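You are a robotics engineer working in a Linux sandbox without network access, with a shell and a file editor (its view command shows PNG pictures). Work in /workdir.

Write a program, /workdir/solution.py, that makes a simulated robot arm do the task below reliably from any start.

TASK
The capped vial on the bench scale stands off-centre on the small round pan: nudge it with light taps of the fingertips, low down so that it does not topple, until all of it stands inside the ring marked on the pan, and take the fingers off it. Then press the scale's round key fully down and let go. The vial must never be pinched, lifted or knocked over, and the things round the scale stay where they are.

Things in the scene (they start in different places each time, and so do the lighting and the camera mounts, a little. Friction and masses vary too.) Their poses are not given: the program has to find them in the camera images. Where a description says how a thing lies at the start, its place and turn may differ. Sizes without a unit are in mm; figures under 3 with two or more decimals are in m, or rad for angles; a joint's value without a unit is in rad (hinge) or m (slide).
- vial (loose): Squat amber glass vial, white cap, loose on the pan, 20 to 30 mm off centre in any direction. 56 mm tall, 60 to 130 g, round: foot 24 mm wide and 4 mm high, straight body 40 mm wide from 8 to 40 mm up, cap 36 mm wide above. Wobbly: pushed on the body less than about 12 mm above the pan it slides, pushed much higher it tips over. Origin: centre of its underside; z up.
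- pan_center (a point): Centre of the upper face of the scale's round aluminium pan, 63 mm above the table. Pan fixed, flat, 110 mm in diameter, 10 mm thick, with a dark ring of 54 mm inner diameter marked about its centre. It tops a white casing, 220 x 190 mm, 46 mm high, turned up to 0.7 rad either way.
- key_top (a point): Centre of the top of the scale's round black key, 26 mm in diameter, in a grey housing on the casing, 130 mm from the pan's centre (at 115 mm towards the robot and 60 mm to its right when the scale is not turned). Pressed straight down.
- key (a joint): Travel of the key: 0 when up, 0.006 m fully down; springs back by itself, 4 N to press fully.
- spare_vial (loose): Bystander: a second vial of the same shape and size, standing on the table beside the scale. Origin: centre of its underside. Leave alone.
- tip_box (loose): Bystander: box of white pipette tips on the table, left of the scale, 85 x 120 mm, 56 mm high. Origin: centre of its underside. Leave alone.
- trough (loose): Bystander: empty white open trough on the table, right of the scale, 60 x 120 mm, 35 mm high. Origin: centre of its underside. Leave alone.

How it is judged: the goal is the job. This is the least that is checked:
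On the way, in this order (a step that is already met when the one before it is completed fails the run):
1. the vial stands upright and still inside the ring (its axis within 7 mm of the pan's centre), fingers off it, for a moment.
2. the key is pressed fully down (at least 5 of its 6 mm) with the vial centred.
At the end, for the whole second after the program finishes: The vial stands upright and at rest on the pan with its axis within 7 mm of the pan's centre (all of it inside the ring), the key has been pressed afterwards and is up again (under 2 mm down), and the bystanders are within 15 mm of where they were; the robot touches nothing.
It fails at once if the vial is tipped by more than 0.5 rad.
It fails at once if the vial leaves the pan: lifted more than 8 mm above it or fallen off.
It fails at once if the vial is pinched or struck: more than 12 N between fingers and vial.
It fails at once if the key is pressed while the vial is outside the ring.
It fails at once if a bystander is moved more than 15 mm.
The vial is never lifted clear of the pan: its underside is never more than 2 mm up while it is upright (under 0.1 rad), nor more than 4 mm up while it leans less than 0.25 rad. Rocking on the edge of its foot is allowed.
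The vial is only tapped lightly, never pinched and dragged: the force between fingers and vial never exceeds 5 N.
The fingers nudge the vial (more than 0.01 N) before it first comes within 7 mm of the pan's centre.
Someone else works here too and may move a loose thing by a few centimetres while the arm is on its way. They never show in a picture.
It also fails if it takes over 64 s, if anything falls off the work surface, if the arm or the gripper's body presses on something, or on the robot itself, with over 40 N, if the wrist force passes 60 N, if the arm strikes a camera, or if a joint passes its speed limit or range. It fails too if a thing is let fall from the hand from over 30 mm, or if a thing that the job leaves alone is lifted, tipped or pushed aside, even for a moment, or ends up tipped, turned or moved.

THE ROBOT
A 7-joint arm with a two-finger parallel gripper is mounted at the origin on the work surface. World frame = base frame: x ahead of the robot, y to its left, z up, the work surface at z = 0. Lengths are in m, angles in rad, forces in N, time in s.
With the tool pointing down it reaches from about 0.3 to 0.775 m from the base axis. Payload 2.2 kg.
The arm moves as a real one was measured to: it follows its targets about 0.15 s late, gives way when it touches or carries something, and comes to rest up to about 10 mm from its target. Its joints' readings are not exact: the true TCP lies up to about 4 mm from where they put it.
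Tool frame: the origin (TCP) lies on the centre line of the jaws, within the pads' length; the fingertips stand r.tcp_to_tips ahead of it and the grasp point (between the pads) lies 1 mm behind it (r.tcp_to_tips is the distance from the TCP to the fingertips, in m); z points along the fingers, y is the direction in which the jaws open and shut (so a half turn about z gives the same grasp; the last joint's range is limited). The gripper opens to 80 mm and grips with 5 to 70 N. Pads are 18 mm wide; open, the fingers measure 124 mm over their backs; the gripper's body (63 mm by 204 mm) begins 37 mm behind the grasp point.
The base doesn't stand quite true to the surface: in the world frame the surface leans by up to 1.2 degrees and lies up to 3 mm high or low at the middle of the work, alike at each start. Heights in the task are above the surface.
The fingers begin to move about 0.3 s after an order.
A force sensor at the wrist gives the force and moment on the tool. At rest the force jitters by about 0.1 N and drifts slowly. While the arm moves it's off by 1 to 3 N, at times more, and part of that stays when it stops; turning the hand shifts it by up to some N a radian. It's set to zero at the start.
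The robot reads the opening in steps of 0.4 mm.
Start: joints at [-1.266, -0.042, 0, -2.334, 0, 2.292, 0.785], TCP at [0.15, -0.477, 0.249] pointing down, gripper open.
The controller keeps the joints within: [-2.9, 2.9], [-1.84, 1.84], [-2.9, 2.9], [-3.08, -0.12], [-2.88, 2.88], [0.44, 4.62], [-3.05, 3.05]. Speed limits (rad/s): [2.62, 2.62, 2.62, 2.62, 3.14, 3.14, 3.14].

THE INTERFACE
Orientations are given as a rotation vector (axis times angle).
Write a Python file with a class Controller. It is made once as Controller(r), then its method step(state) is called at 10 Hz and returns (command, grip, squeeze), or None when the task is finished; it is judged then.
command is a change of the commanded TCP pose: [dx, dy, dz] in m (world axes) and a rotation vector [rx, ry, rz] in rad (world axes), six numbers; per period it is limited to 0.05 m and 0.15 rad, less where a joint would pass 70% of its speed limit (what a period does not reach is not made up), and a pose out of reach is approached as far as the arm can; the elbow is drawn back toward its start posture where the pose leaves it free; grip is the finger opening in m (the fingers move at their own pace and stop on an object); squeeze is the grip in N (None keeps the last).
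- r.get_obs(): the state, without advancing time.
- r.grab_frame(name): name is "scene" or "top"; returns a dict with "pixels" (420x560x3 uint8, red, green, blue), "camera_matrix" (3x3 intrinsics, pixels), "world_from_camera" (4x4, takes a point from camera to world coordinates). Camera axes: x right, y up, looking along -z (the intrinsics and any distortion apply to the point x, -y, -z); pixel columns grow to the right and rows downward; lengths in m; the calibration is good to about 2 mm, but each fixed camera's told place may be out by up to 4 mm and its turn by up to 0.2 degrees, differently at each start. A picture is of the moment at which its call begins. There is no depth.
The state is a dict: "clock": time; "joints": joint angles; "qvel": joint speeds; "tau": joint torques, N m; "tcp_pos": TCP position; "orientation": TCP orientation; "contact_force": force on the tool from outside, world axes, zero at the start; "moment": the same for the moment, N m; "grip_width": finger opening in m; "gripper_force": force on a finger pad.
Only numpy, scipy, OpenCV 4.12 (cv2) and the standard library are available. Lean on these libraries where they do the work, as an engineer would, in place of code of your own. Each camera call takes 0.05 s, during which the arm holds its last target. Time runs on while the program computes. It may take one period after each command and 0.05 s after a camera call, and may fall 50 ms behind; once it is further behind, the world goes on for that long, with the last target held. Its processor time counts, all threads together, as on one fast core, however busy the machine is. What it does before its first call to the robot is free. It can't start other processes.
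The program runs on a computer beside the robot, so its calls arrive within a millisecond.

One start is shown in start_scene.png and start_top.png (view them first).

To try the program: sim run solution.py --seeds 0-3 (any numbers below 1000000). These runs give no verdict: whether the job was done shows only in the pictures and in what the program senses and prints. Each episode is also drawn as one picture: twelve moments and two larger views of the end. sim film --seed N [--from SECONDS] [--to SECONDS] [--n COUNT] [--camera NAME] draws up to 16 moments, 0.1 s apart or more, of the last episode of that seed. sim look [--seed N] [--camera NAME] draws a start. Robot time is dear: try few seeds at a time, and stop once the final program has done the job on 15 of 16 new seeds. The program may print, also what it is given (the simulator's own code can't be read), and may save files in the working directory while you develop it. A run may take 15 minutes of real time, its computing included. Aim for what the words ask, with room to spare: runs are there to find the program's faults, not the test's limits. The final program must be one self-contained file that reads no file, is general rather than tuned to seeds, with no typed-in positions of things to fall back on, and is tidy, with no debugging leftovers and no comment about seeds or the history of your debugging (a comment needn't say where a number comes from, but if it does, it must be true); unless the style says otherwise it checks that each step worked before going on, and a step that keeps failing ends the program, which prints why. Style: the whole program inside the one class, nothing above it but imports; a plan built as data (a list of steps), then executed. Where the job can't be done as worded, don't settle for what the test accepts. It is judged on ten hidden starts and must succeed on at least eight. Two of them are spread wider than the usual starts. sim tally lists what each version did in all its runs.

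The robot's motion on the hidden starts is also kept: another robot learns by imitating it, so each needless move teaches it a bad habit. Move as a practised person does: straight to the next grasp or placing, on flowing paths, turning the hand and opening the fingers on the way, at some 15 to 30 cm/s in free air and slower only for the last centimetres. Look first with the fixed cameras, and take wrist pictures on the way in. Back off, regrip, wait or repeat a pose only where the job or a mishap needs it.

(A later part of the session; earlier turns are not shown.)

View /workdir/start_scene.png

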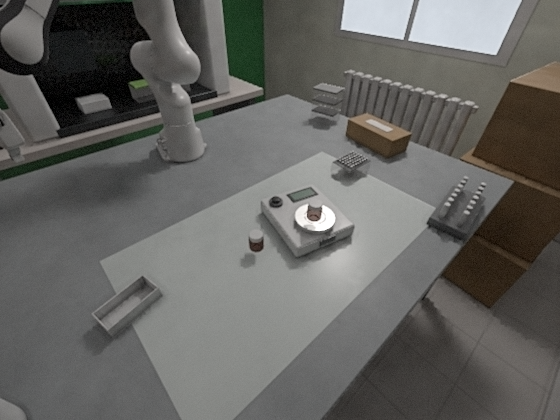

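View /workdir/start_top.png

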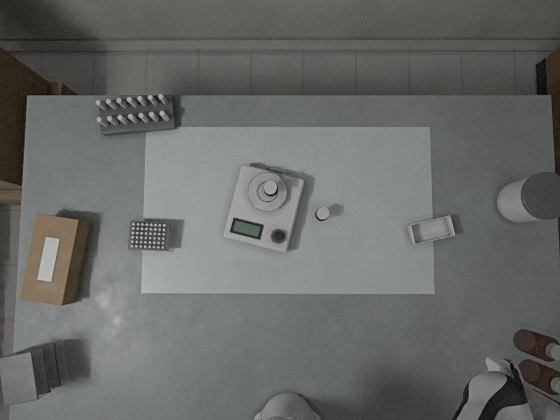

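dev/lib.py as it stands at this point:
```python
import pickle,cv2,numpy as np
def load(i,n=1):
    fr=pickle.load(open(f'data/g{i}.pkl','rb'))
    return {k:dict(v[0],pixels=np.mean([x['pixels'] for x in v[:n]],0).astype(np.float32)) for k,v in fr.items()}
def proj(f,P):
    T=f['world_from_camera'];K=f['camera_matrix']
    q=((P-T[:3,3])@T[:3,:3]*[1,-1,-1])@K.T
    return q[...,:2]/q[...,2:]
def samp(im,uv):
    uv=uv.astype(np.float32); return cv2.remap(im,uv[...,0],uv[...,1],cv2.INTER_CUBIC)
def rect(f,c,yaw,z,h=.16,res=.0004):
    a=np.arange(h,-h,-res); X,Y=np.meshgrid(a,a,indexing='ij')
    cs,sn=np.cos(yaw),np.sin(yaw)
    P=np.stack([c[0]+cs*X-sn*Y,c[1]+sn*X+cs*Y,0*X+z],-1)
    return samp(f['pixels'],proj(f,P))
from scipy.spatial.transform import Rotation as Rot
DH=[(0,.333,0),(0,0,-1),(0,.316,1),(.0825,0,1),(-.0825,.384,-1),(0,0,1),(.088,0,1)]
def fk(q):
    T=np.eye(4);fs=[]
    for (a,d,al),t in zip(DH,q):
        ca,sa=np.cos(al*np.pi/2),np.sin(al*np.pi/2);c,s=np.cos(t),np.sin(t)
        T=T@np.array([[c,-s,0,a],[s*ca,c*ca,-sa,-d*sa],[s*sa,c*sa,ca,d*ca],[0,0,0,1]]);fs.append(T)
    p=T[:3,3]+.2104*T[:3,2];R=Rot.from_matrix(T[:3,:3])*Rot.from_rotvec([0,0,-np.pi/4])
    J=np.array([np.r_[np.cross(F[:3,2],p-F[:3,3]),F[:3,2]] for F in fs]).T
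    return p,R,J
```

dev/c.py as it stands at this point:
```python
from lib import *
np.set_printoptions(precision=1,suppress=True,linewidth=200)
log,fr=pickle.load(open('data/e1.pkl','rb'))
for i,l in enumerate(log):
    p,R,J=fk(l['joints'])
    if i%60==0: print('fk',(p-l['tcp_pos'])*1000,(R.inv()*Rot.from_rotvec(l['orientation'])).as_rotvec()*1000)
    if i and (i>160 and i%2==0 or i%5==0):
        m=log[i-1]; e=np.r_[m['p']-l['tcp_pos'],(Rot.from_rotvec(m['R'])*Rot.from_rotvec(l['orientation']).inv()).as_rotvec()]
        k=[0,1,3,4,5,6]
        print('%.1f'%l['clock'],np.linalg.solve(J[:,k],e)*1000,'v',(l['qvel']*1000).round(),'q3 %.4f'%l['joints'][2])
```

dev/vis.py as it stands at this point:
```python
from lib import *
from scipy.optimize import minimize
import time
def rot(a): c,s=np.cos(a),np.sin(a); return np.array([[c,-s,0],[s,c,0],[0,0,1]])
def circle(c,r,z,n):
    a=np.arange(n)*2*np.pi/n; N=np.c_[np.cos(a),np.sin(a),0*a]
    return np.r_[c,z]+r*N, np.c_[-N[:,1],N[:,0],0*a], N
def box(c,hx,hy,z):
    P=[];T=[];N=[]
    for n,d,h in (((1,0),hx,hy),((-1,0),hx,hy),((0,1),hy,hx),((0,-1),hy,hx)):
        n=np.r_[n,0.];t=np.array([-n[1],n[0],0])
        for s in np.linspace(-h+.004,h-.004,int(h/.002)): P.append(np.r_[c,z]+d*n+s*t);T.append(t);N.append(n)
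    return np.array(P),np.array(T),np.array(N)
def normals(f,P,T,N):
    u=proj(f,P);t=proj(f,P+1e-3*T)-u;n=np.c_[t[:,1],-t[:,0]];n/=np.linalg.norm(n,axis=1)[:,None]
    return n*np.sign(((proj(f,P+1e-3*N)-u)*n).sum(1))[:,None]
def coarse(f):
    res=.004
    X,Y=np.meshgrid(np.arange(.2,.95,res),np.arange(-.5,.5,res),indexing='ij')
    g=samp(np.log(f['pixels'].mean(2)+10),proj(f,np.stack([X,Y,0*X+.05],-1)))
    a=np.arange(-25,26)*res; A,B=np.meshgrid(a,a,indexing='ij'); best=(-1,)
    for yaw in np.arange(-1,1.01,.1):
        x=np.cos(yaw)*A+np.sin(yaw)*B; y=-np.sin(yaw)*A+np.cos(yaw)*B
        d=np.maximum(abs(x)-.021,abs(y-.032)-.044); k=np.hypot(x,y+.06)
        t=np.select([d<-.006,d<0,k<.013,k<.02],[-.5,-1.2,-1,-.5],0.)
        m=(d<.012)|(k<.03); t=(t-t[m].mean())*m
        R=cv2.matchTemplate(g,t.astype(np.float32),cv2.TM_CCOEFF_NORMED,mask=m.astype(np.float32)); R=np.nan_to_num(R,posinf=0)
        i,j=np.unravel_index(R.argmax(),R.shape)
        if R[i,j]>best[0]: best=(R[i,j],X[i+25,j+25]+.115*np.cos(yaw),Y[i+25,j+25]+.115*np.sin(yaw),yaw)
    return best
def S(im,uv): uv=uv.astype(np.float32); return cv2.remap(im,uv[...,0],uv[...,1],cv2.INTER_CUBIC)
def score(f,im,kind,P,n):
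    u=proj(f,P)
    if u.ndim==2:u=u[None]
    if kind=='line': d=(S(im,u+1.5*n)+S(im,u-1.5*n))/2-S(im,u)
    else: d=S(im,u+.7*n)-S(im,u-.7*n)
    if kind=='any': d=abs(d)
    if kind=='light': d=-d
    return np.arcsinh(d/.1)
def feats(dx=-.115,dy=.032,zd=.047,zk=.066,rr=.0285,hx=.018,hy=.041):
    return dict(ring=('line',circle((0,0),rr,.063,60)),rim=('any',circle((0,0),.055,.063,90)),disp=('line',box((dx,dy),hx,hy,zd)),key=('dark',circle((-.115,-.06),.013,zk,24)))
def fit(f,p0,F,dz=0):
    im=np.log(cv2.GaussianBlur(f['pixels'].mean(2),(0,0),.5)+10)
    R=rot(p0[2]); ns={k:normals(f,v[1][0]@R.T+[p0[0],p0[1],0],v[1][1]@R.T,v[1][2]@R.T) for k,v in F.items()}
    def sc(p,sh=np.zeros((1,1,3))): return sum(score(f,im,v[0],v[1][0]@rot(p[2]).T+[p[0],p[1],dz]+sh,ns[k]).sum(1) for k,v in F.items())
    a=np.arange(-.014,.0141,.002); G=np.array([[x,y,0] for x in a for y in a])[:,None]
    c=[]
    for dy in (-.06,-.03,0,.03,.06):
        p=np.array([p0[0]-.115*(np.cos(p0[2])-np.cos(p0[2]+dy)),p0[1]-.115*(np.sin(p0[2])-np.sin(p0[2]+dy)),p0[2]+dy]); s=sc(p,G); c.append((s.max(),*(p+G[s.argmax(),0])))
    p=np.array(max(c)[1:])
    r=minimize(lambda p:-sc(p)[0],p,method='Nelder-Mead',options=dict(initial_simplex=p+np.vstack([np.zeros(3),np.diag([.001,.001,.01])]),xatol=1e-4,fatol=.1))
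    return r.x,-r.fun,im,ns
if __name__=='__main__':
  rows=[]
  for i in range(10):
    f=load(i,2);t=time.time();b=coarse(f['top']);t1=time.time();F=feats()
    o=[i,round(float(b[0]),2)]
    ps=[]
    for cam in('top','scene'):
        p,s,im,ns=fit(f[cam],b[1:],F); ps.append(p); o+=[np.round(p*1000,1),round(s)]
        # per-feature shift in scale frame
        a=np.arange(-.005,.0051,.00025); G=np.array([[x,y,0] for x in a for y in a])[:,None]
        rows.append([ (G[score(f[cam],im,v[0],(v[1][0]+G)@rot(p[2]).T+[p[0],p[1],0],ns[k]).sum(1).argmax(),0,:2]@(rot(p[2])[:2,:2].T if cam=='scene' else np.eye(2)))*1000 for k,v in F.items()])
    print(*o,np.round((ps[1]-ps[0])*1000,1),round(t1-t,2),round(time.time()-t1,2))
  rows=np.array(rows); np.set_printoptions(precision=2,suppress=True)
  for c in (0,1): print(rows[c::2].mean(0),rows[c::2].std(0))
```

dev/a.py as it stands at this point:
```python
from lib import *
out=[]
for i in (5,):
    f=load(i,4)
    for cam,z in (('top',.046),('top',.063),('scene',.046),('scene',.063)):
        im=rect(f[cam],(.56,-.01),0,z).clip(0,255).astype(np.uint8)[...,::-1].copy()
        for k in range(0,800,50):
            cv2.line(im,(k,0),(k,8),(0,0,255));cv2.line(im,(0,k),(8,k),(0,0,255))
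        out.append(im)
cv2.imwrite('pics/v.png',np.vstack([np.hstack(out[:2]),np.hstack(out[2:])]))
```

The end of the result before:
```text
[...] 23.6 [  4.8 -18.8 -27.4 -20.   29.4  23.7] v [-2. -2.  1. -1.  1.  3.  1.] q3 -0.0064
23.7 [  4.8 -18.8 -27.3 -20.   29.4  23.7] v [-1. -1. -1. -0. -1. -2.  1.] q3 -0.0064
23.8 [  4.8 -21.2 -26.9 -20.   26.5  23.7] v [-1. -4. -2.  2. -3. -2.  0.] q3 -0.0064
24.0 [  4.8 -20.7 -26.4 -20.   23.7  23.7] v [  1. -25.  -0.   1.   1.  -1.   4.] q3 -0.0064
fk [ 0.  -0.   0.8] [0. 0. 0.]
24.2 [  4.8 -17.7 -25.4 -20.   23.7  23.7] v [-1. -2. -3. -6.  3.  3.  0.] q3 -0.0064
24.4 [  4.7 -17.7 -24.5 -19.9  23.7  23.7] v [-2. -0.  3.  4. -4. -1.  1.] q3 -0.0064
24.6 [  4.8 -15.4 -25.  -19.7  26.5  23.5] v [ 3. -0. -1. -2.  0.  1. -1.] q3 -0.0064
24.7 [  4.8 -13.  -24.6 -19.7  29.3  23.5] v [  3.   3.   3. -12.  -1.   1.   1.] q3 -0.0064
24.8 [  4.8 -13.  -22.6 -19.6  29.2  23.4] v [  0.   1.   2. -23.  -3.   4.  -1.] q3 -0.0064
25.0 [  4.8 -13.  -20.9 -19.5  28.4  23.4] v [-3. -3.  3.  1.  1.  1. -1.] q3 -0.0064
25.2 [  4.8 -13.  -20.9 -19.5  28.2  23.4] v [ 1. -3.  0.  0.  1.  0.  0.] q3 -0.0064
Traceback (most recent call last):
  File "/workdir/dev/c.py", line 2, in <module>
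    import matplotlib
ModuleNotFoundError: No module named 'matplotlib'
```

```bash
cd /workdir; sed -i 's/\.2104/.2096/' dev/lib.py; cat > dev/c.py <<'E'
from lib import *
np.set_printoptions(precision=2,suppress=True,linewidth=200)
log,fr=pickle.load(open('data/e1.pkl','rb'))
Kq=np.diag([40,30,50,25,35,25,10.])
for i,l in enumerate(log):
    p,R,J=fk(l['joints'])
    if 168<i<215 or i>230:
        m=log[i-1]; e=np.r_[m['p']-l['tcp_pos'],(Rot.from_rotvec(m['R'])*Rot.from_rotvec(l['orientation']).inv()).as_rotvec()]
        dq=np.linalg.pinv(J)@e
        print('%.1f'%l['clock'],l['tau']-[0,-44,0,23,0,2,0],Kq@dq,J[:3].T@e[:3]*400,J[3:].T@e[3:]*15,(l['qvel']*1000).round()[[1,3,5]])
E
python3 dev/c.py
```

```text
17.1 [-1.04 -0.51 -0.98 -0.45 -0.41  0.4  -0.19] [-0.11  0.45  0.08  0.6  -0.15 -0.32 -0.12] [-0.12 -0.04 -0.12  0.5  -0.01  0.32  0.  ] [ 0.22  0.07  0.17 -0.04 -0.19 -0.06 -0.22] [-2.  4.  3.]
17.2 [-1.04 -0.56 -0.88 -0.45 -0.4   0.4  -0.13] [-0.07  0.44  0.05  0.59 -0.16 -0.31 -0.09] [-0.11 -0.06 -0.12  0.5  -0.01  0.32 -0.  ] [ 0.2   0.07  0.14 -0.04 -0.18 -0.06 -0.2 ] [-1.  3. -1.]
17.3 [-1.06 -0.63 -0.8  -0.44 -0.4   0.4  -0.08] [-0.05  0.43  0.02  0.58 -0.17 -0.31 -0.07] [-0.12 -0.07 -0.12  0.5  -0.01  0.31 -0.  ] [ 0.17  0.06  0.11 -0.05 -0.16 -0.05 -0.17] [-3.  6. -2.]
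17.4 [-1.07 -0.68 -0.73 -0.45 -0.39  0.4  -0.03] [-0.03  0.43 -0.    0.57 -0.17 -0.3  -0.05] [-0.11 -0.09 -0.11  0.5  -0.01  0.31  0.  ] [ 0.14  0.06  0.09 -0.05 -0.15 -0.05 -0.14] [ 1.  1. -4.]
17.5 [-1.07 -0.73 -0.65 -0.44 -0.4   0.42  0.01] [-0.01  0.42 -0.03  0.56 -0.18 -0.3  -0.04] [-0.11 -0.1  -0.11  0.51 -0.01  0.31  0.  ] [ 0.12  0.06  0.06 -0.05 -0.13 -0.05 -0.12] [-2.  2.  0.]
17.6 [-1.06 -0.78 -0.56 -0.43 -0.4   0.42  0.05] [ 0.02  0.41 -0.05  0.55 -0.18 -0.3  -0.02] [-0.1  -0.11 -0.11  0.51 -0.01  0.31 -0.  ] [ 0.09  0.06  0.04 -0.05 -0.12 -0.05 -0.09] [-2.  1.  1.]
17.7 [-1.09 -0.83 -0.51 -0.47 -0.4   0.42  0.09] [ 0.03  0.37 -0.07  0.5  -0.18 -0.27 -0.  ] [-0.14 -0.1  -0.14  0.45 -0.01  0.27  0.  ] [ 0.07  0.06  0.02 -0.05 -0.11 -0.05 -0.07] [ 0.  3. -1.]
17.8 [-1.22 -0.96 -0.55 -0.72 -0.39  0.41  0.12] [ 0.04  0.2  -0.11  0.26 -0.19 -0.17 -0.  ] [-0.32  0.   -0.31  0.17 -0.05  0.12 -0.  ] [ 0.05  0.05 -0.   -0.04 -0.1  -0.04 -0.05] [-2.  1.  1.]
17.9 [-1.36 -1.11 -0.59 -1.49 -0.4   0.35  0.12] [ 0.04 -0.09 -0.14 -0.13 -0.19 -0.01 -0.01] [-0.53  0.2  -0.51 -0.33 -0.08 -0.14  0.  ] [ 0.03  0.05 -0.01 -0.04 -0.09 -0.04 -0.03] [ 0.  0. -0.]
18.0 [-1.29 -1.52 -0.46 -2.25 -0.4   0.33  0.1 ] [ 0.05 -0.37 -0.15 -0.51 -0.19  0.15 -0.01] [-0.56  0.32 -0.53 -0.75 -0.09 -0.38  0.  ] [ 0.04  0.04 -0.01 -0.03 -0.08 -0.03 -0.04] [  1. -15.  -2.]
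18.1 [-1.   -2.7  -0.2  -2.   -0.4   0.57  0.08] [ 0.09 -0.54 -0.13 -0.67 -0.19  0.25 -0.01] [-0.32  0.01 -0.32 -0.63 -0.06 -0.4   0.  ] [ 0.05 -0.01  0.    0.02 -0.08  0.02 -0.05] [ -2. -39.  -1.]
18.2 [-0.77 -3.65  0.   -1.65 -0.39  0.75  0.09] [ 0.14 -0.57 -0.11 -0.62 -0.19  0.27  0.  ] [-0.01 -0.54 -0.03 -0.13 -0.01 -0.25 -0.  ] [ 0.06 -0.07  0.01  0.08 -0.08  0.08 -0.06] [ -1. -32.   1.]
18.3 [-0.83 -3.85 -0.   -1.69 -0.4   0.78  0.13] [ 0.17 -0.58 -0.11 -0.57 -0.19  0.27  0.01] [ 0.12 -0.85  0.08  0.16  0.01 -0.15 -0.  ] [ 0.05 -0.1   0.    0.11 -0.08  0.11 -0.05] [-2. -5.  1.]
18.4 [-1.06 -3.65 -0.12 -1.86 -0.4   0.73  0.17] [ 0.17 -0.58 -0.13 -0.57 -0.19  0.27  0.03] [ 0.07 -0.86  0.04  0.17  0.01 -0.14 -0.  ] [ 0.03 -0.1  -0.02  0.11 -0.07  0.11 -0.03] [-6.  0. -1.]
18.5 [-1.18 -3.47 -0.14 -1.98 -0.4   0.71  0.2 ] [ 0.17 -0.56 -0.15 -0.57 -0.19  0.27  0.04] [ 0.   -0.77 -0.03  0.11 -0.   -0.16 -0.  ] [ 0.01 -0.1  -0.04  0.1  -0.06  0.11 -0.01] [-4.  0.  2.]
18.6 [-1.14 -3.43 -0.06 -1.97 -0.4   0.71  0.22] [ 0.18 -0.55 -0.16 -0.56 -0.19  0.28  0.05] [-0.01 -0.73 -0.04  0.08 -0.01 -0.16 -0.  ] [-0.01 -0.1  -0.05  0.1  -0.05  0.11  0.01] [-6. -3. -0.]
18.7 [-1.09 -3.49  0.03 -1.94 -0.4   0.72  0.24] [ 0.19 -0.55 -0.17 -0.56 -0.19  0.28  0.06] [ 0.02 -0.74 -0.01  0.09 -0.   -0.16 -0.  ] [-0.02 -0.1  -0.06  0.1  -0.04  0.11  0.02] [-2. -2.  0.]
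18.8 [-1.07 -3.53  0.08 -1.92 -0.4   0.73  0.27] [ 0.2  -0.55 -0.18 -0.56 -0.19  0.28  0.07] [ 0.03 -0.75  0.    0.1  -0.   -0.16  0.  ] [-0.03 -0.1  -0.08  0.1  -0.04  0.11  0.03] [2. 2. 4.]
18.9 [-0.98 -3.53  0.2  -1.75 -0.4   0.74  0.29] [ 0.23 -0.44 -0.18 -0.39 -0.2   0.21  0.09] [ 0.18 -0.87  0.15  0.34  0.03 -0.04  0.  ] [-0.05 -0.1  -0.09  0.11 -0.03  0.11  0.05] [ 3. -0. -1.]
19.0 [-0.92 -3.51  0.28 -1.26 -0.4   0.8   0.34] [ 0.25 -0.32 -0.19 -0.23 -0.2   0.15  0.11] [ 0.25 -0.97  0.21  0.57  0.04  0.08  0.  ] [-0.06 -0.1  -0.11  0.11 -0.02  0.11  0.06] [-1. -0.  2.]
19.1 [-1.13 -3.51  0.16 -0.94 -0.4   0.83  0.38] [ 0.24 -0.32 -0.22 -0.23 -0.21  0.15  0.11] [ 0.08 -0.99  0.05  0.58  0.01  0.09  0.  ] [-0.09 -0.1  -0.13  0.11 -0.01  0.11  0.09] [ 2. -1. -1.]
19.2 [-1.27 -3.54  0.1  -0.92 -0.4   0.84  0.37] [ 0.22 -0.32 -0.24 -0.23 -0.2   0.15  0.12] [-0.05 -1.   -0.08  0.58 -0.01  0.09  0.  ] [-0.1  -0.11 -0.14  0.11 -0.01  0.12  0.1 ] [-1.  1. -1.]
19.3 [-1.17 -3.54  0.22 -0.92 -0.39  0.84  0.37] [ 0.22 -0.32 -0.24 -0.23 -0.2   0.15  0.12] [-0.05 -1.01 -0.08  0.59 -0.01  0.09  0.  ] [-0.11 -0.11 -0.15  0.11 -0.    0.12  0.11] [ 1. -1. -1.]
19.4 [-1.06 -3.53  0.33 -0.92 -0.4   0.84  0.37] [ 0.23 -0.32 -0.24 -0.23 -0.2   0.15  0.12] [-0.   -1.   -0.03  0.59 -0.    0.09 -0.  ] [-0.11 -0.11 -0.15  0.11 -0.    0.12  0.11] [ 1. -1.  2.]
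19.5 [-1.04 -3.52  0.38 -0.93 -0.4   0.83  0.37] [ 0.23 -0.32 -0.24 -0.23 -0.2   0.15  0.12] [ 0.02 -1.   -0.01  0.59  0.    0.09 -0.  ] [-0.11 -0.11 -0.15  0.11 -0.    0.12  0.11] [ 2. -0. -1.]
19.6 [-1.08 -3.52  0.38 -0.92 -0.39  0.84  0.37] [ 0.23 -0.32 -0.24 -0.23 -0.2   0.15  0.12] [ 0.01 -1.   -0.02  0.59  0.    0.09  0.  ] [-0.11 -0.11 -0.15  0.11 -0.    0.12  0.11] [ 0. -0. -1.]
19.7 [-1.13 -3.53  0.36 -0.96 -0.39  0.84  0.37] [ 0.23 -0.36 -0.25 -0.28 -0.2   0.17  0.12] [-0.05 -0.97 -0.07  0.52 -0.01  0.06  0.  ] [-0.11 -0.11 -0.15  0.11 -0.    0.12  0.11] [-0. -2. -1.]
19.8 [-1.26 -3.55  0.3  -1.28 -0.4   0.8   0.37] [ 0.2  -0.52 -0.26 -0.51 -0.2   0.27  0.11] [-0.23 -0.83 -0.25  0.21 -0.04 -0.1   0.  ] [-0.11 -0.11 -0.15  0.11 -0.    0.12  0.11] [-1.  2. -1.]
19.9 [-1.4  -3.57  0.21 -2.08 -0.4   0.72  0.36] [ 0.17 -0.79 -0.27 -0.9  -0.2   0.43  0.09] [-0.45 -0.58 -0.46 -0.32 -0.08 -0.38  0.  ] [-0.11 -0.11 -0.15  0.11 -0.    0.12  0.11] [-4. -0. -1.]
20.0 [-1.29 -3.71  0.32 -2.22 -0.4   0.83  0.31] [ 0.17 -1.02 -0.26 -1.2  -0.19  0.58  0.08] [-0.48 -0.47 -0.49 -0.66 -0.08 -0.56 -0.  ] [-0.09 -0.13 -0.13  0.13 -0.01  0.14  0.09] [-35. -64.  -2.]
20.1 [-0.99 -3.67  0.56 -1.92 -0.4   1.06  0.27] [ 0.19 -1.02 -0.23 -1.21 -0.2   0.67  0.07] [-0.27 -0.61 -0.28 -0.48 -0.05 -0.49  0.  ] [-0.07 -0.19 -0.11  0.19 -0.02  0.19  0.07] [ -66. -109.    1.]
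20.2 [-0.77 -3.18  0.74 -1.8  -0.41  1.21  0.26] [ 0.22 -0.84 -0.2  -0.98 -0.21  0.69  0.08] [ 0.02 -0.76  0.   -0.1  -0.   -0.28 -0.  ] [-0.05 -0.24 -0.09  0.24 -0.03  0.25  0.05] [-71. -97.  -5.]
20.3 [-0.84 -2.64  0.71 -1.95 -0.4   1.23  0.28] [ 0.24 -0.66 -0.19 -0.79 -0.22  0.69  0.09] [ 0.12 -0.72  0.1   0.11  0.02 -0.14  0.  ] [-0.04 -0.26 -0.09  0.27 -0.04  0.27  0.04] [-46. -53.   2.]
20.4 [-1.08 -2.44  0.56 -2.08 -0.4   1.24  0.3 ] [ 0.23 -0.56 -0.2  -0.69 -0.22  0.68  0.09] [ 0.05 -0.63  0.04  0.16  0.01 -0.08 -0.  ] [-0.05 -0.27 -0.11  0.27 -0.04  0.28  0.05] [-19. -23.   1.]
20.5 [-1.19 -2.59  0.5  -2.09 -0.41  1.27  0.32] [ 0.23 -0.53 -0.21 -0.66 -0.22  0.68  0.1 ] [-0.02 -0.63 -0.03  0.2  -0.   -0.05 -0.  ] [-0.07 -0.28 -0.12  0.28 -0.03  0.28  0.07] [ 2. -2.  0.]
20.6 [-1.15 -2.68  0.56 -2.02 -0.4   1.29  0.32] [ 0.23 -0.54 -0.22 -0.65 -0.22  0.68  0.1 ] [-0.03 -0.68 -0.05  0.25 -0.01 -0.03  0.  ] [-0.07 -0.28 -0.12  0.28 -0.03  0.29  0.07] [-4.  0. -2.]
20.7 [-1.09 -2.69  0.63 -2.04 -0.41  1.29  0.33] [ 0.23 -0.54 -0.22 -0.65 -0.22  0.69  0.1 ] [-0.01 -0.7  -0.02  0.28 -0.   -0.03 -0.  ] [-0.08 -0.28 -0.13  0.29 -0.02  0.29  0.08] [-1. -1.  1.]
20.8 [-1.07 -2.69  0.64 -2.03 -0.41  1.29  0.34] [ 0.24 -0.54 -0.22 -0.65 -0.22  0.69  0.11] [ 0.02 -0.71  0.    0.28  0.   -0.03 -0.  ] [-0.08 -0.28 -0.13  0.29 -0.02  0.29  0.08] [-1.  1. -0.]
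20.9 [-1.   -2.69  0.73 -1.87 -0.41  1.31  0.35] [ 0.26 -0.42 -0.22 -0.49 -0.22  0.62  0.12] [ 0.16 -0.81  0.14  0.5   0.03  0.09 -0.  ] [-0.09 -0.28 -0.14  0.29 -0.02  0.29  0.09] [-0.  1. -2.]
21.0 [-0.93 -2.63  0.79 -1.42 -0.41  1.33  0.37] [ 0.28 -0.31 -0.22 -0.33 -0.23  0.55  0.13] [ 0.23 -0.91  0.21  0.73  0.04  0.2   0.  ] [-0.1  -0.28 -0.15  0.29 -0.02  0.29  0.1 ] [1. 1. 2.]
21.1 [-1.13 -2.56  0.65 -1.15 -0.4   1.33  0.37] [ 0.26 -0.31 -0.24 -0.33 -0.23  0.54  0.13] [ 0.06 -0.89  0.04  0.7   0.01  0.2   0.  ] [-0.1  -0.28 -0.15  0.28 -0.02  0.28  0.1 ] [-2.  4.  5.]
21.2 [-1.3  -2.57  0.55 -1.15 -0.4   1.33  0.37] [ 0.23 -0.31 -0.25 -0.32 -0.22  0.53  0.12] [-0.07 -0.88 -0.09  0.69 -0.01  0.19  0.  ] [-0.11 -0.27 -0.16  0.27 -0.01  0.28  0.11] [2. 2. 2.]
21.3 [-1.19 -2.58  0.66 -1.15 -0.4   1.32  0.37] [ 0.23 -0.31 -0.24 -0.33 -0.22  0.53  0.12] [-0.07 -0.87 -0.09  0.68 -0.01  0.19 -0.  ] [-0.11 -0.27 -0.16  0.27 -0.01  0.28  0.11] [1. 0. 1.]
21.4 [-1.07 -2.58  0.76 -1.14 -0.41  1.33  0.37] [ 0.23 -0.31 -0.24 -0.33 -0.22  0.53  0.13] [-0.02 -0.88 -0.04  0.68 -0.    0.19  0.  ] [-0.11 -0.27 -0.15  0.27 -0.01  0.28  0.11] [ 5. -2.  2.]
21.5 [-1.04 -2.59  0.78 -1.14 -0.41  1.32  0.37] [ 0.24 -0.31 -0.24 -0.33 -0.22  0.53  0.13] [ 0.   -0.88 -0.01  0.69  0.    0.19 -0.  ] [-0.11 -0.27 -0.15  0.27 -0.01  0.28  0.11] [ 3. -0.  0.]
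21.6 [-1.08 -2.58  0.77 -1.14 -0.41  1.33  0.37] [ 0.24 -0.31 -0.24 -0.33 -0.22  0.53  0.13] [-0.   -0.88 -0.02  0.69  0.    0.19 -0.  ] [-0.11 -0.27 -0.15  0.27 -0.01  0.28  0.11] [ 2. -1.  1.]
23.3 [ 0.57 -2.32  1.04 -2.11 -0.41  1.33  0.36] [ 0.48 -0.58 -0.4  -0.71 -0.52  0.75  0.21] [ 0.25 -0.71  0.24  0.25  0.04 -0.05  0.  ] [-0.09 -0.31 -0.2   0.31 -0.11  0.32  0.09] [ -7. -10.   3.]
23.4 [ 0.62 -2.29  1.1  -2.15 -0.41  1.33  0.37] [ 0.48 -0.57 -0.4  -0.69 -0.52  0.74  0.2 ] [ 0.23 -0.7   0.23  0.26  0.04 -0.04 -0.  ] [-0.09 -0.31 -0.2   0.31 -0.11  0.31  0.09] [-5. -6.  3.]
23.5 [ 0.61 -2.31  1.11 -2.15 -0.41  1.32  0.37] [ 0.48 -0.56 -0.4  -0.68 -0.52  0.73  0.2 ] [ 0.24 -0.69  0.24  0.26  0.04 -0.04  0.  ] [-0.09 -0.31 -0.2   0.31 -0.11  0.31  0.09] [ 1. -3. -1.]
23.6 [ 0.61 -2.32  1.12 -2.15 -0.41  1.33  0.37] [ 0.48 -0.56 -0.4  -0.68 -0.52  0.73  0.2 ] [ 0.25 -0.7   0.25  0.26  0.04 -0.04 -0.  ] [-0.09 -0.31 -0.2   0.31 -0.11  0.31  0.09] [-2. -1.  3.]
23.7 [ 0.6  -2.32  1.12 -2.15 -0.41  1.32  0.37] [ 0.48 -0.56 -0.4  -0.68 -0.52  0.73  0.2 ] [ 0.24 -0.71  0.24  0.27  0.04 -0.04  0.  ] [-0.09 -0.31 -0.2   0.31 -0.11  0.31  0.09] [-1. -0. -2.]
23.8 [ 0.61 -2.56  1.13 -2.   -0.41  1.33  0.37] [ 0.48 -0.63 -0.4  -0.67 -0.52  0.66  0.2 ] [ 0.24 -1.1   0.24  0.52  0.04  0.01  0.  ] [-0.09 -0.3  -0.2   0.31 -0.11  0.31  0.09] [-4.  2. -2.]
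23.9 [ 0.62 -2.8   1.14 -1.82 -0.4   1.26  0.37] [ 0.47 -0.68 -0.4  -0.66 -0.52  0.59  0.2 ] [ 0.25 -1.35  0.25  0.67  0.04  0.04 -0.  ] [-0.09 -0.29 -0.2   0.29 -0.11  0.3   0.09] [-16.  -1.   1.]
24.0 [ 0.61 -2.3   1.15 -2.1  -0.41  1.1   0.37] [ 0.47 -0.62 -0.4  -0.66 -0.52  0.59  0.2 ] [ 0.25 -0.97  0.25  0.38  0.04 -0.04  0.  ] [-0.09 -0.26 -0.2   0.26 -0.11  0.27  0.09] [-25.   1.  -1.]
24.1 [ 0.61 -1.79  1.15 -2.35 -0.41  1.05  0.37] [ 0.47 -0.55 -0.39 -0.65 -0.52  0.59  0.2 ] [ 0.25 -0.62  0.25  0.12  0.04 -0.11 -0.  ] [-0.09 -0.23 -0.2   0.23 -0.11  0.24  0.09] [-17.  -5.  -4.]
24.2 [ 0.6  -1.96  1.15 -2.2  -0.41  1.1   0.37] [ 0.47 -0.53 -0.39 -0.63 -0.52  0.59  0.2 ] [ 0.25 -0.56  0.25  0.09  0.04 -0.1   0.  ] [-0.09 -0.23 -0.2   0.23 -0.11  0.24  0.09] [-2. -6.  3.]
24.3 [ 0.6  -2.13  1.16 -2.04 -0.4   1.15  0.37] [ 0.47 -0.53 -0.39 -0.62 -0.52  0.59  0.2 ] [ 0.25 -0.65  0.25  0.18  0.04 -0.07  0.  ] [-0.09 -0.24 -0.2   0.24 -0.11  0.25  0.09] [-2. -2.  2.]
24.4 [ 0.6  -2.13  1.15 -2.06 -0.41  1.14  0.38] [ 0.47 -0.53 -0.39 -0.61 -0.52  0.59  0.2 ] [ 0.25 -0.68  0.25  0.22  0.04 -0.06 -0.  ] [-0.09 -0.25 -0.2   0.25 -0.11  0.25  0.09] [-0.  4. -1.]
24.5 [ 0.6  -2.14  1.16 -2.08 -0.41  1.14  0.37] [ 0.47 -0.53 -0.39 -0.61 -0.51  0.59  0.2 ] [ 0.25 -0.68  0.25  0.21  0.04 -0.06  0.  ] [-0.09 -0.24 -0.2   0.25 -0.11  0.25  0.09] [ 1. -3. -2.]
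24.6 [ 0.6  -1.87  1.16 -2.21 -0.41  1.13  0.37] [ 0.47 -0.46 -0.39 -0.62 -0.51  0.66  0.2 ] [ 0.25 -0.3   0.25 -0.03  0.04 -0.11 -0.  ] [-0.09 -0.25 -0.2   0.25 -0.11  0.25  0.09] [-0. -2.  1.]
24.7 [ 0.59 -1.41  1.17 -2.28 -0.41  1.22  0.37] [ 0.47 -0.39 -0.39 -0.61 -0.51  0.73  0.2 ] [ 0.25 -0.01  0.25 -0.18  0.04 -0.12  0.  ] [-0.09 -0.26 -0.2   0.26 -0.11  0.26  0.09] [  3. -12.   1.]
24.8 [ 0.59 -1.4   1.17 -2.05 -0.4   1.35  0.38] [ 0.47 -0.39 -0.39 -0.56 -0.51  0.73  0.2 ] [ 0.25 -0.29  0.25  0.1   0.04 -0.02 -0.  ] [-0.09 -0.29 -0.2   0.29 -0.11  0.29  0.09] [  1. -23.   4.]
24.9 [ 0.58 -1.53  1.18 -1.99 -0.41  1.35  0.38] [ 0.47 -0.39 -0.38 -0.53 -0.51  0.71  0.2 ] [ 0.26 -0.47  0.25  0.27  0.04  0.04  0.  ] [-0.09 -0.3  -0.19  0.3  -0.11  0.31  0.09] [-1. -6.  5.]
25.0 [ 0.59 -1.46  1.18 -2.08 -0.41  1.32  0.38] [ 0.47 -0.39 -0.38 -0.52 -0.5   0.71  0.2 ] [ 0.26 -0.49  0.26  0.29  0.04  0.04 -0.  ] [-0.09 -0.3  -0.19  0.3  -0.11  0.31  0.09] [-3.  1.  1.]
25.1 [ 0.59 -1.47  1.18 -2.09 -0.41  1.33  0.38] [ 0.47 -0.39 -0.38 -0.52 -0.5   0.7   0.2 ] [ 0.26 -0.49  0.26  0.28  0.04  0.04  0.  ] [-0.09 -0.3  -0.19  0.3  -0.11  0.3   0.09] [-2. -1. -1.]
25.2 [ 0.58 -1.47  1.19 -2.08 -0.41  1.32  0.37] [ 0.47 -0.39 -0.38 -0.52 -0.5   0.7   0.2 ] [ 0.26 -0.49  0.26  0.28  0.04  0.04  0.  ] [-0.09 -0.3  -0.19  0.3  -0.11  0.3   0.09] [-3.  0.  0.]
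```

```bash
cd /workdir/dev; cat > cal.py <<'E'
from vis import *
np.set_printoptions(precision=2,suppress=True,linewidth=200)
D=[load(i,2) for i in range(10)]; B=[coarse(f['top'])[1:] for f in D]
def FF(v):
    F=feats(dx=v[0],dy=v[1],zd=v[2],rr=v[3],hx=v[4],hy=v[5]); return F
v=np.array([-.115,.032,.047,.0285,.018,.041]);zk=.062
for it in range(2):
    fits=[]
    for f,b in zip(D,B):
        for c in('top','scene'):
            F=FF(v)
            if c=='scene':F.pop('key')
            else: F['key']=feats(zk=zk)['key']
            fits.append((f[c],*fit(f[c],b,F)))
    def tot(v):
        F=FF(v)
        return -sum(score(f,im,F[k][0],F[k][1][0]@rot(p[2]).T+[p[0],p[1],0],ns[k]).sum() for f,p,s,im,ns in fits for k in('ring','disp') if len(ns[k])==len(F[k][1][0]))
    import vis
    def box(c,hx,hy,z):
        P=[];T=[];N=[]
        for n,d,h,m in (((1,0),hx,hy,20),((-1,0),hx,hy,20),((0,1),hy,hx,9),((0,-1),hy,hx,9)):
            n=np.r_[n,0.];t=np.array([-n[1],n[0],0])
            for s in np.linspace(-h+.004,h-.004,m): P.append(np.r_[c,z]+d*n+s*t);T.append(t);N.append(n)
        return np.array(P),np.array(T),np.array(N)
    vis.box=box
    if it==0 and len(fits[0][4]['disp'])!=58: print('n',len(fits[0][4]['disp']))
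    v=minimize(tot,v,method='Nelder-Mead',options=dict(initial_simplex=v+np.vstack([np.zeros(6),np.eye(6)*.001]),xatol=5e-5,fatol=.5)).x
    print(v*1000)
print(np.array([(fits[i+1][1]-fits[i][1])*1000 for i in range(0,20,2)]))
# vial
def vfe(f,c,zc,rc=.018,zl=.008):
    v=f['world_from_camera'][:3,3]-c; az=np.arctan2(v[1],v[0]); ce=np.hypot(*v[:2])/np.linalg.norm(v)
    def arc(r,z,a0,a1,n):
        a=az+np.linspace(a0,a1,n);N=np.c_[np.cos(a),np.sin(a),0*a]; return c+r*N+[0,0,z],np.c_[-N[:,1],N[:,0],0*a],N
    F=dict(low=('dark',arc(.02,zl,-1.57,1.57,20)),cap=('light',arc(rc,zc,-1.3,1.3,16)),far=('any',arc(.018,.056,1.57,4.71,16)))
    n=int(12*ce)
    if n>3:
        z=np.tile(np.linspace(.01,.038,n),2);N=np.repeat([[-np.sin(az),np.cos(az),0],[np.sin(az),-np.cos(az),0]],n,0)
        F['side']=('dark',(c+.02*N+z[:,None]*[0,0,1],0*N+[0,0,1],N))
    return F
res=[];sh={}
ims=[]
for n,(f,p,s,_,ns) in enumerate(fits):
    L=np.log(cv2.GaussianBlur(f['pixels'],(0,0),.5)+10); im=L[...,1]-1.5*(L[...,0]-L[...,1])
    c=np.r_[p[:2],.063];o=np.zeros(3)
    for h,st in((.04,.002),(.003,.00025)):
        F=vfe(f,c+o,.041);a=np.arange(-h,h+1e-6,st);G=np.array([[x,y,0] for x in a for y in a])[:,None]
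        S_={k:score(f,im,w[0],w[1][0]+G,normals(f,*w[1])).sum(1) for k,w in F.items()}
        i=sum(S_.values()).argmax();o=o+G[i,0]
    F=vfe(f,c+o,.041)
    for k,w in F.items():
        nn=normals(f,*w[1]);u=proj(f,w[1][0]);d=np.arange(-2,2.01,.05)
        sc=[];
        for x in d:
            e=S(im,(u+(x+.7)*nn)[None])-S(im,(u+(x-.7)*nn)[None]); e={'dark':e,'light':-e,'any':abs(e)}[w[0]];sc.append(np.arcsinh(e/.1).mean())
        sh.setdefault((n%2,k),[]).append((d[np.argmax(sc)],max(sc)))
    res.append(o[:2]*1000)
    u0=proj(f,c).astype(int)-[25,30];cr=cv2.resize(f['pixels'][u0[1]:u0[1]+50,u0[0]:u0[0]+50].astype(np.uint8)[...,::-1],None,fx=7.5,fy=7.5,interpolation=cv2.INTER_CUBIC)
    for P in [w[1][0] for w in F.values()]+[circle(p[:2],r,.063,24)[0] for r in(.0285,.055)]:
        for u in proj(f,P): cv2.circle(cr,tuple(((u-u0+.5)*7.5).astype(int).tolist()),1,(0,255,0),-1)
    ims.append(cr)
res=np.array(res);print(np.c_[res[::2],res[1::2],res[1::2]-res[::2],np.linalg.norm(res[::2],axis=1),np.linalg.norm(res[1::2],axis=1)])
for k in sh:print(k,np.mean(sh[k],0),np.std(sh[k],0),np.min(sh[k],0))
cv2.imwrite('pics/v.png',np.vstack([np.hstack(ims[0:10:2]),np.hstack(ims[1:10:2]),np.hstack(ims[10::2]),np.hstack(ims[11::2])]))
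E
python3 cal.py
```

View /workdir/pics/v.png

```text
[-115.22   32.46   46.7    28.26   18.11   40.78]
[-115.22   32.46   46.7    28.26   18.11   40.78]
[[ -8.38   0.36   4.37]
 [  5.86 -10.14  -8.84]
 [ -5.88   0.27  -6.53]
 [  0.49  -1.7   -6.49]
 [ -0.49   2.79   5.93]
 [ -0.19   1.19   4.09]
 [  1.33   2.36  -0.55]
 [  0.82   3.19  -0.13]
 [ -7.84   1.1   10.48]
 [  7.3   -2.41   7.76]]
[[  0.5   15.75   0.75  16.25   0.25   0.5   15.76  16.27]
 [  3.75  16.    -9.25  29.75 -13.    13.75  16.43  31.15]
 [-23.5    2.75 -24.     4.25  -0.5    1.5   23.66  24.37]
 [-22.25  -7.25 -22.    -5.75   0.25   1.5   23.4   22.74]
 [  6.75  -8.5    5.5   -6.75  -1.25   1.75  10.85   8.71]
 [-12.25  -1.25 -13.25   0.5   -1.     1.75  12.31  13.26]
 [  3.75  13.     1.5   14.    -2.25   1.    13.53  14.08]
 [  3.   -25.5    1.5  -24.25  -1.5    1.25  25.68  24.3 ]
 [ -9.     3.25 -12.25   5.75  -3.25   2.5    9.57  13.53]
 [ -4.25 -11.75  -4.5  -12.    -0.25  -0.25  12.49  12.82]]
(0, 'low') [0.   2.21] [0.1  0.29] [-0.1   1.73]
(0, 'cap') [-0.23  2.62] [0.08 0.19] [-0.35  2.35]
(0, 'far') [-0.24  1.57] [0.18 0.38] [-0.5   0.71]
(1, 'low') [-0.29  2.49] [0.16 0.35] [-0.55  1.8 ]
(1, 'cap') [-0.54  1.68] [0.82 0.85] [-2.   -0.06]
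(1, 'far') [0.21 0.9 ] [0.97 0.59] [-1.2   0.06]
(1, 'side') [-0.42  2.45] [0.16 0.27] [-0.7   2.02]
```

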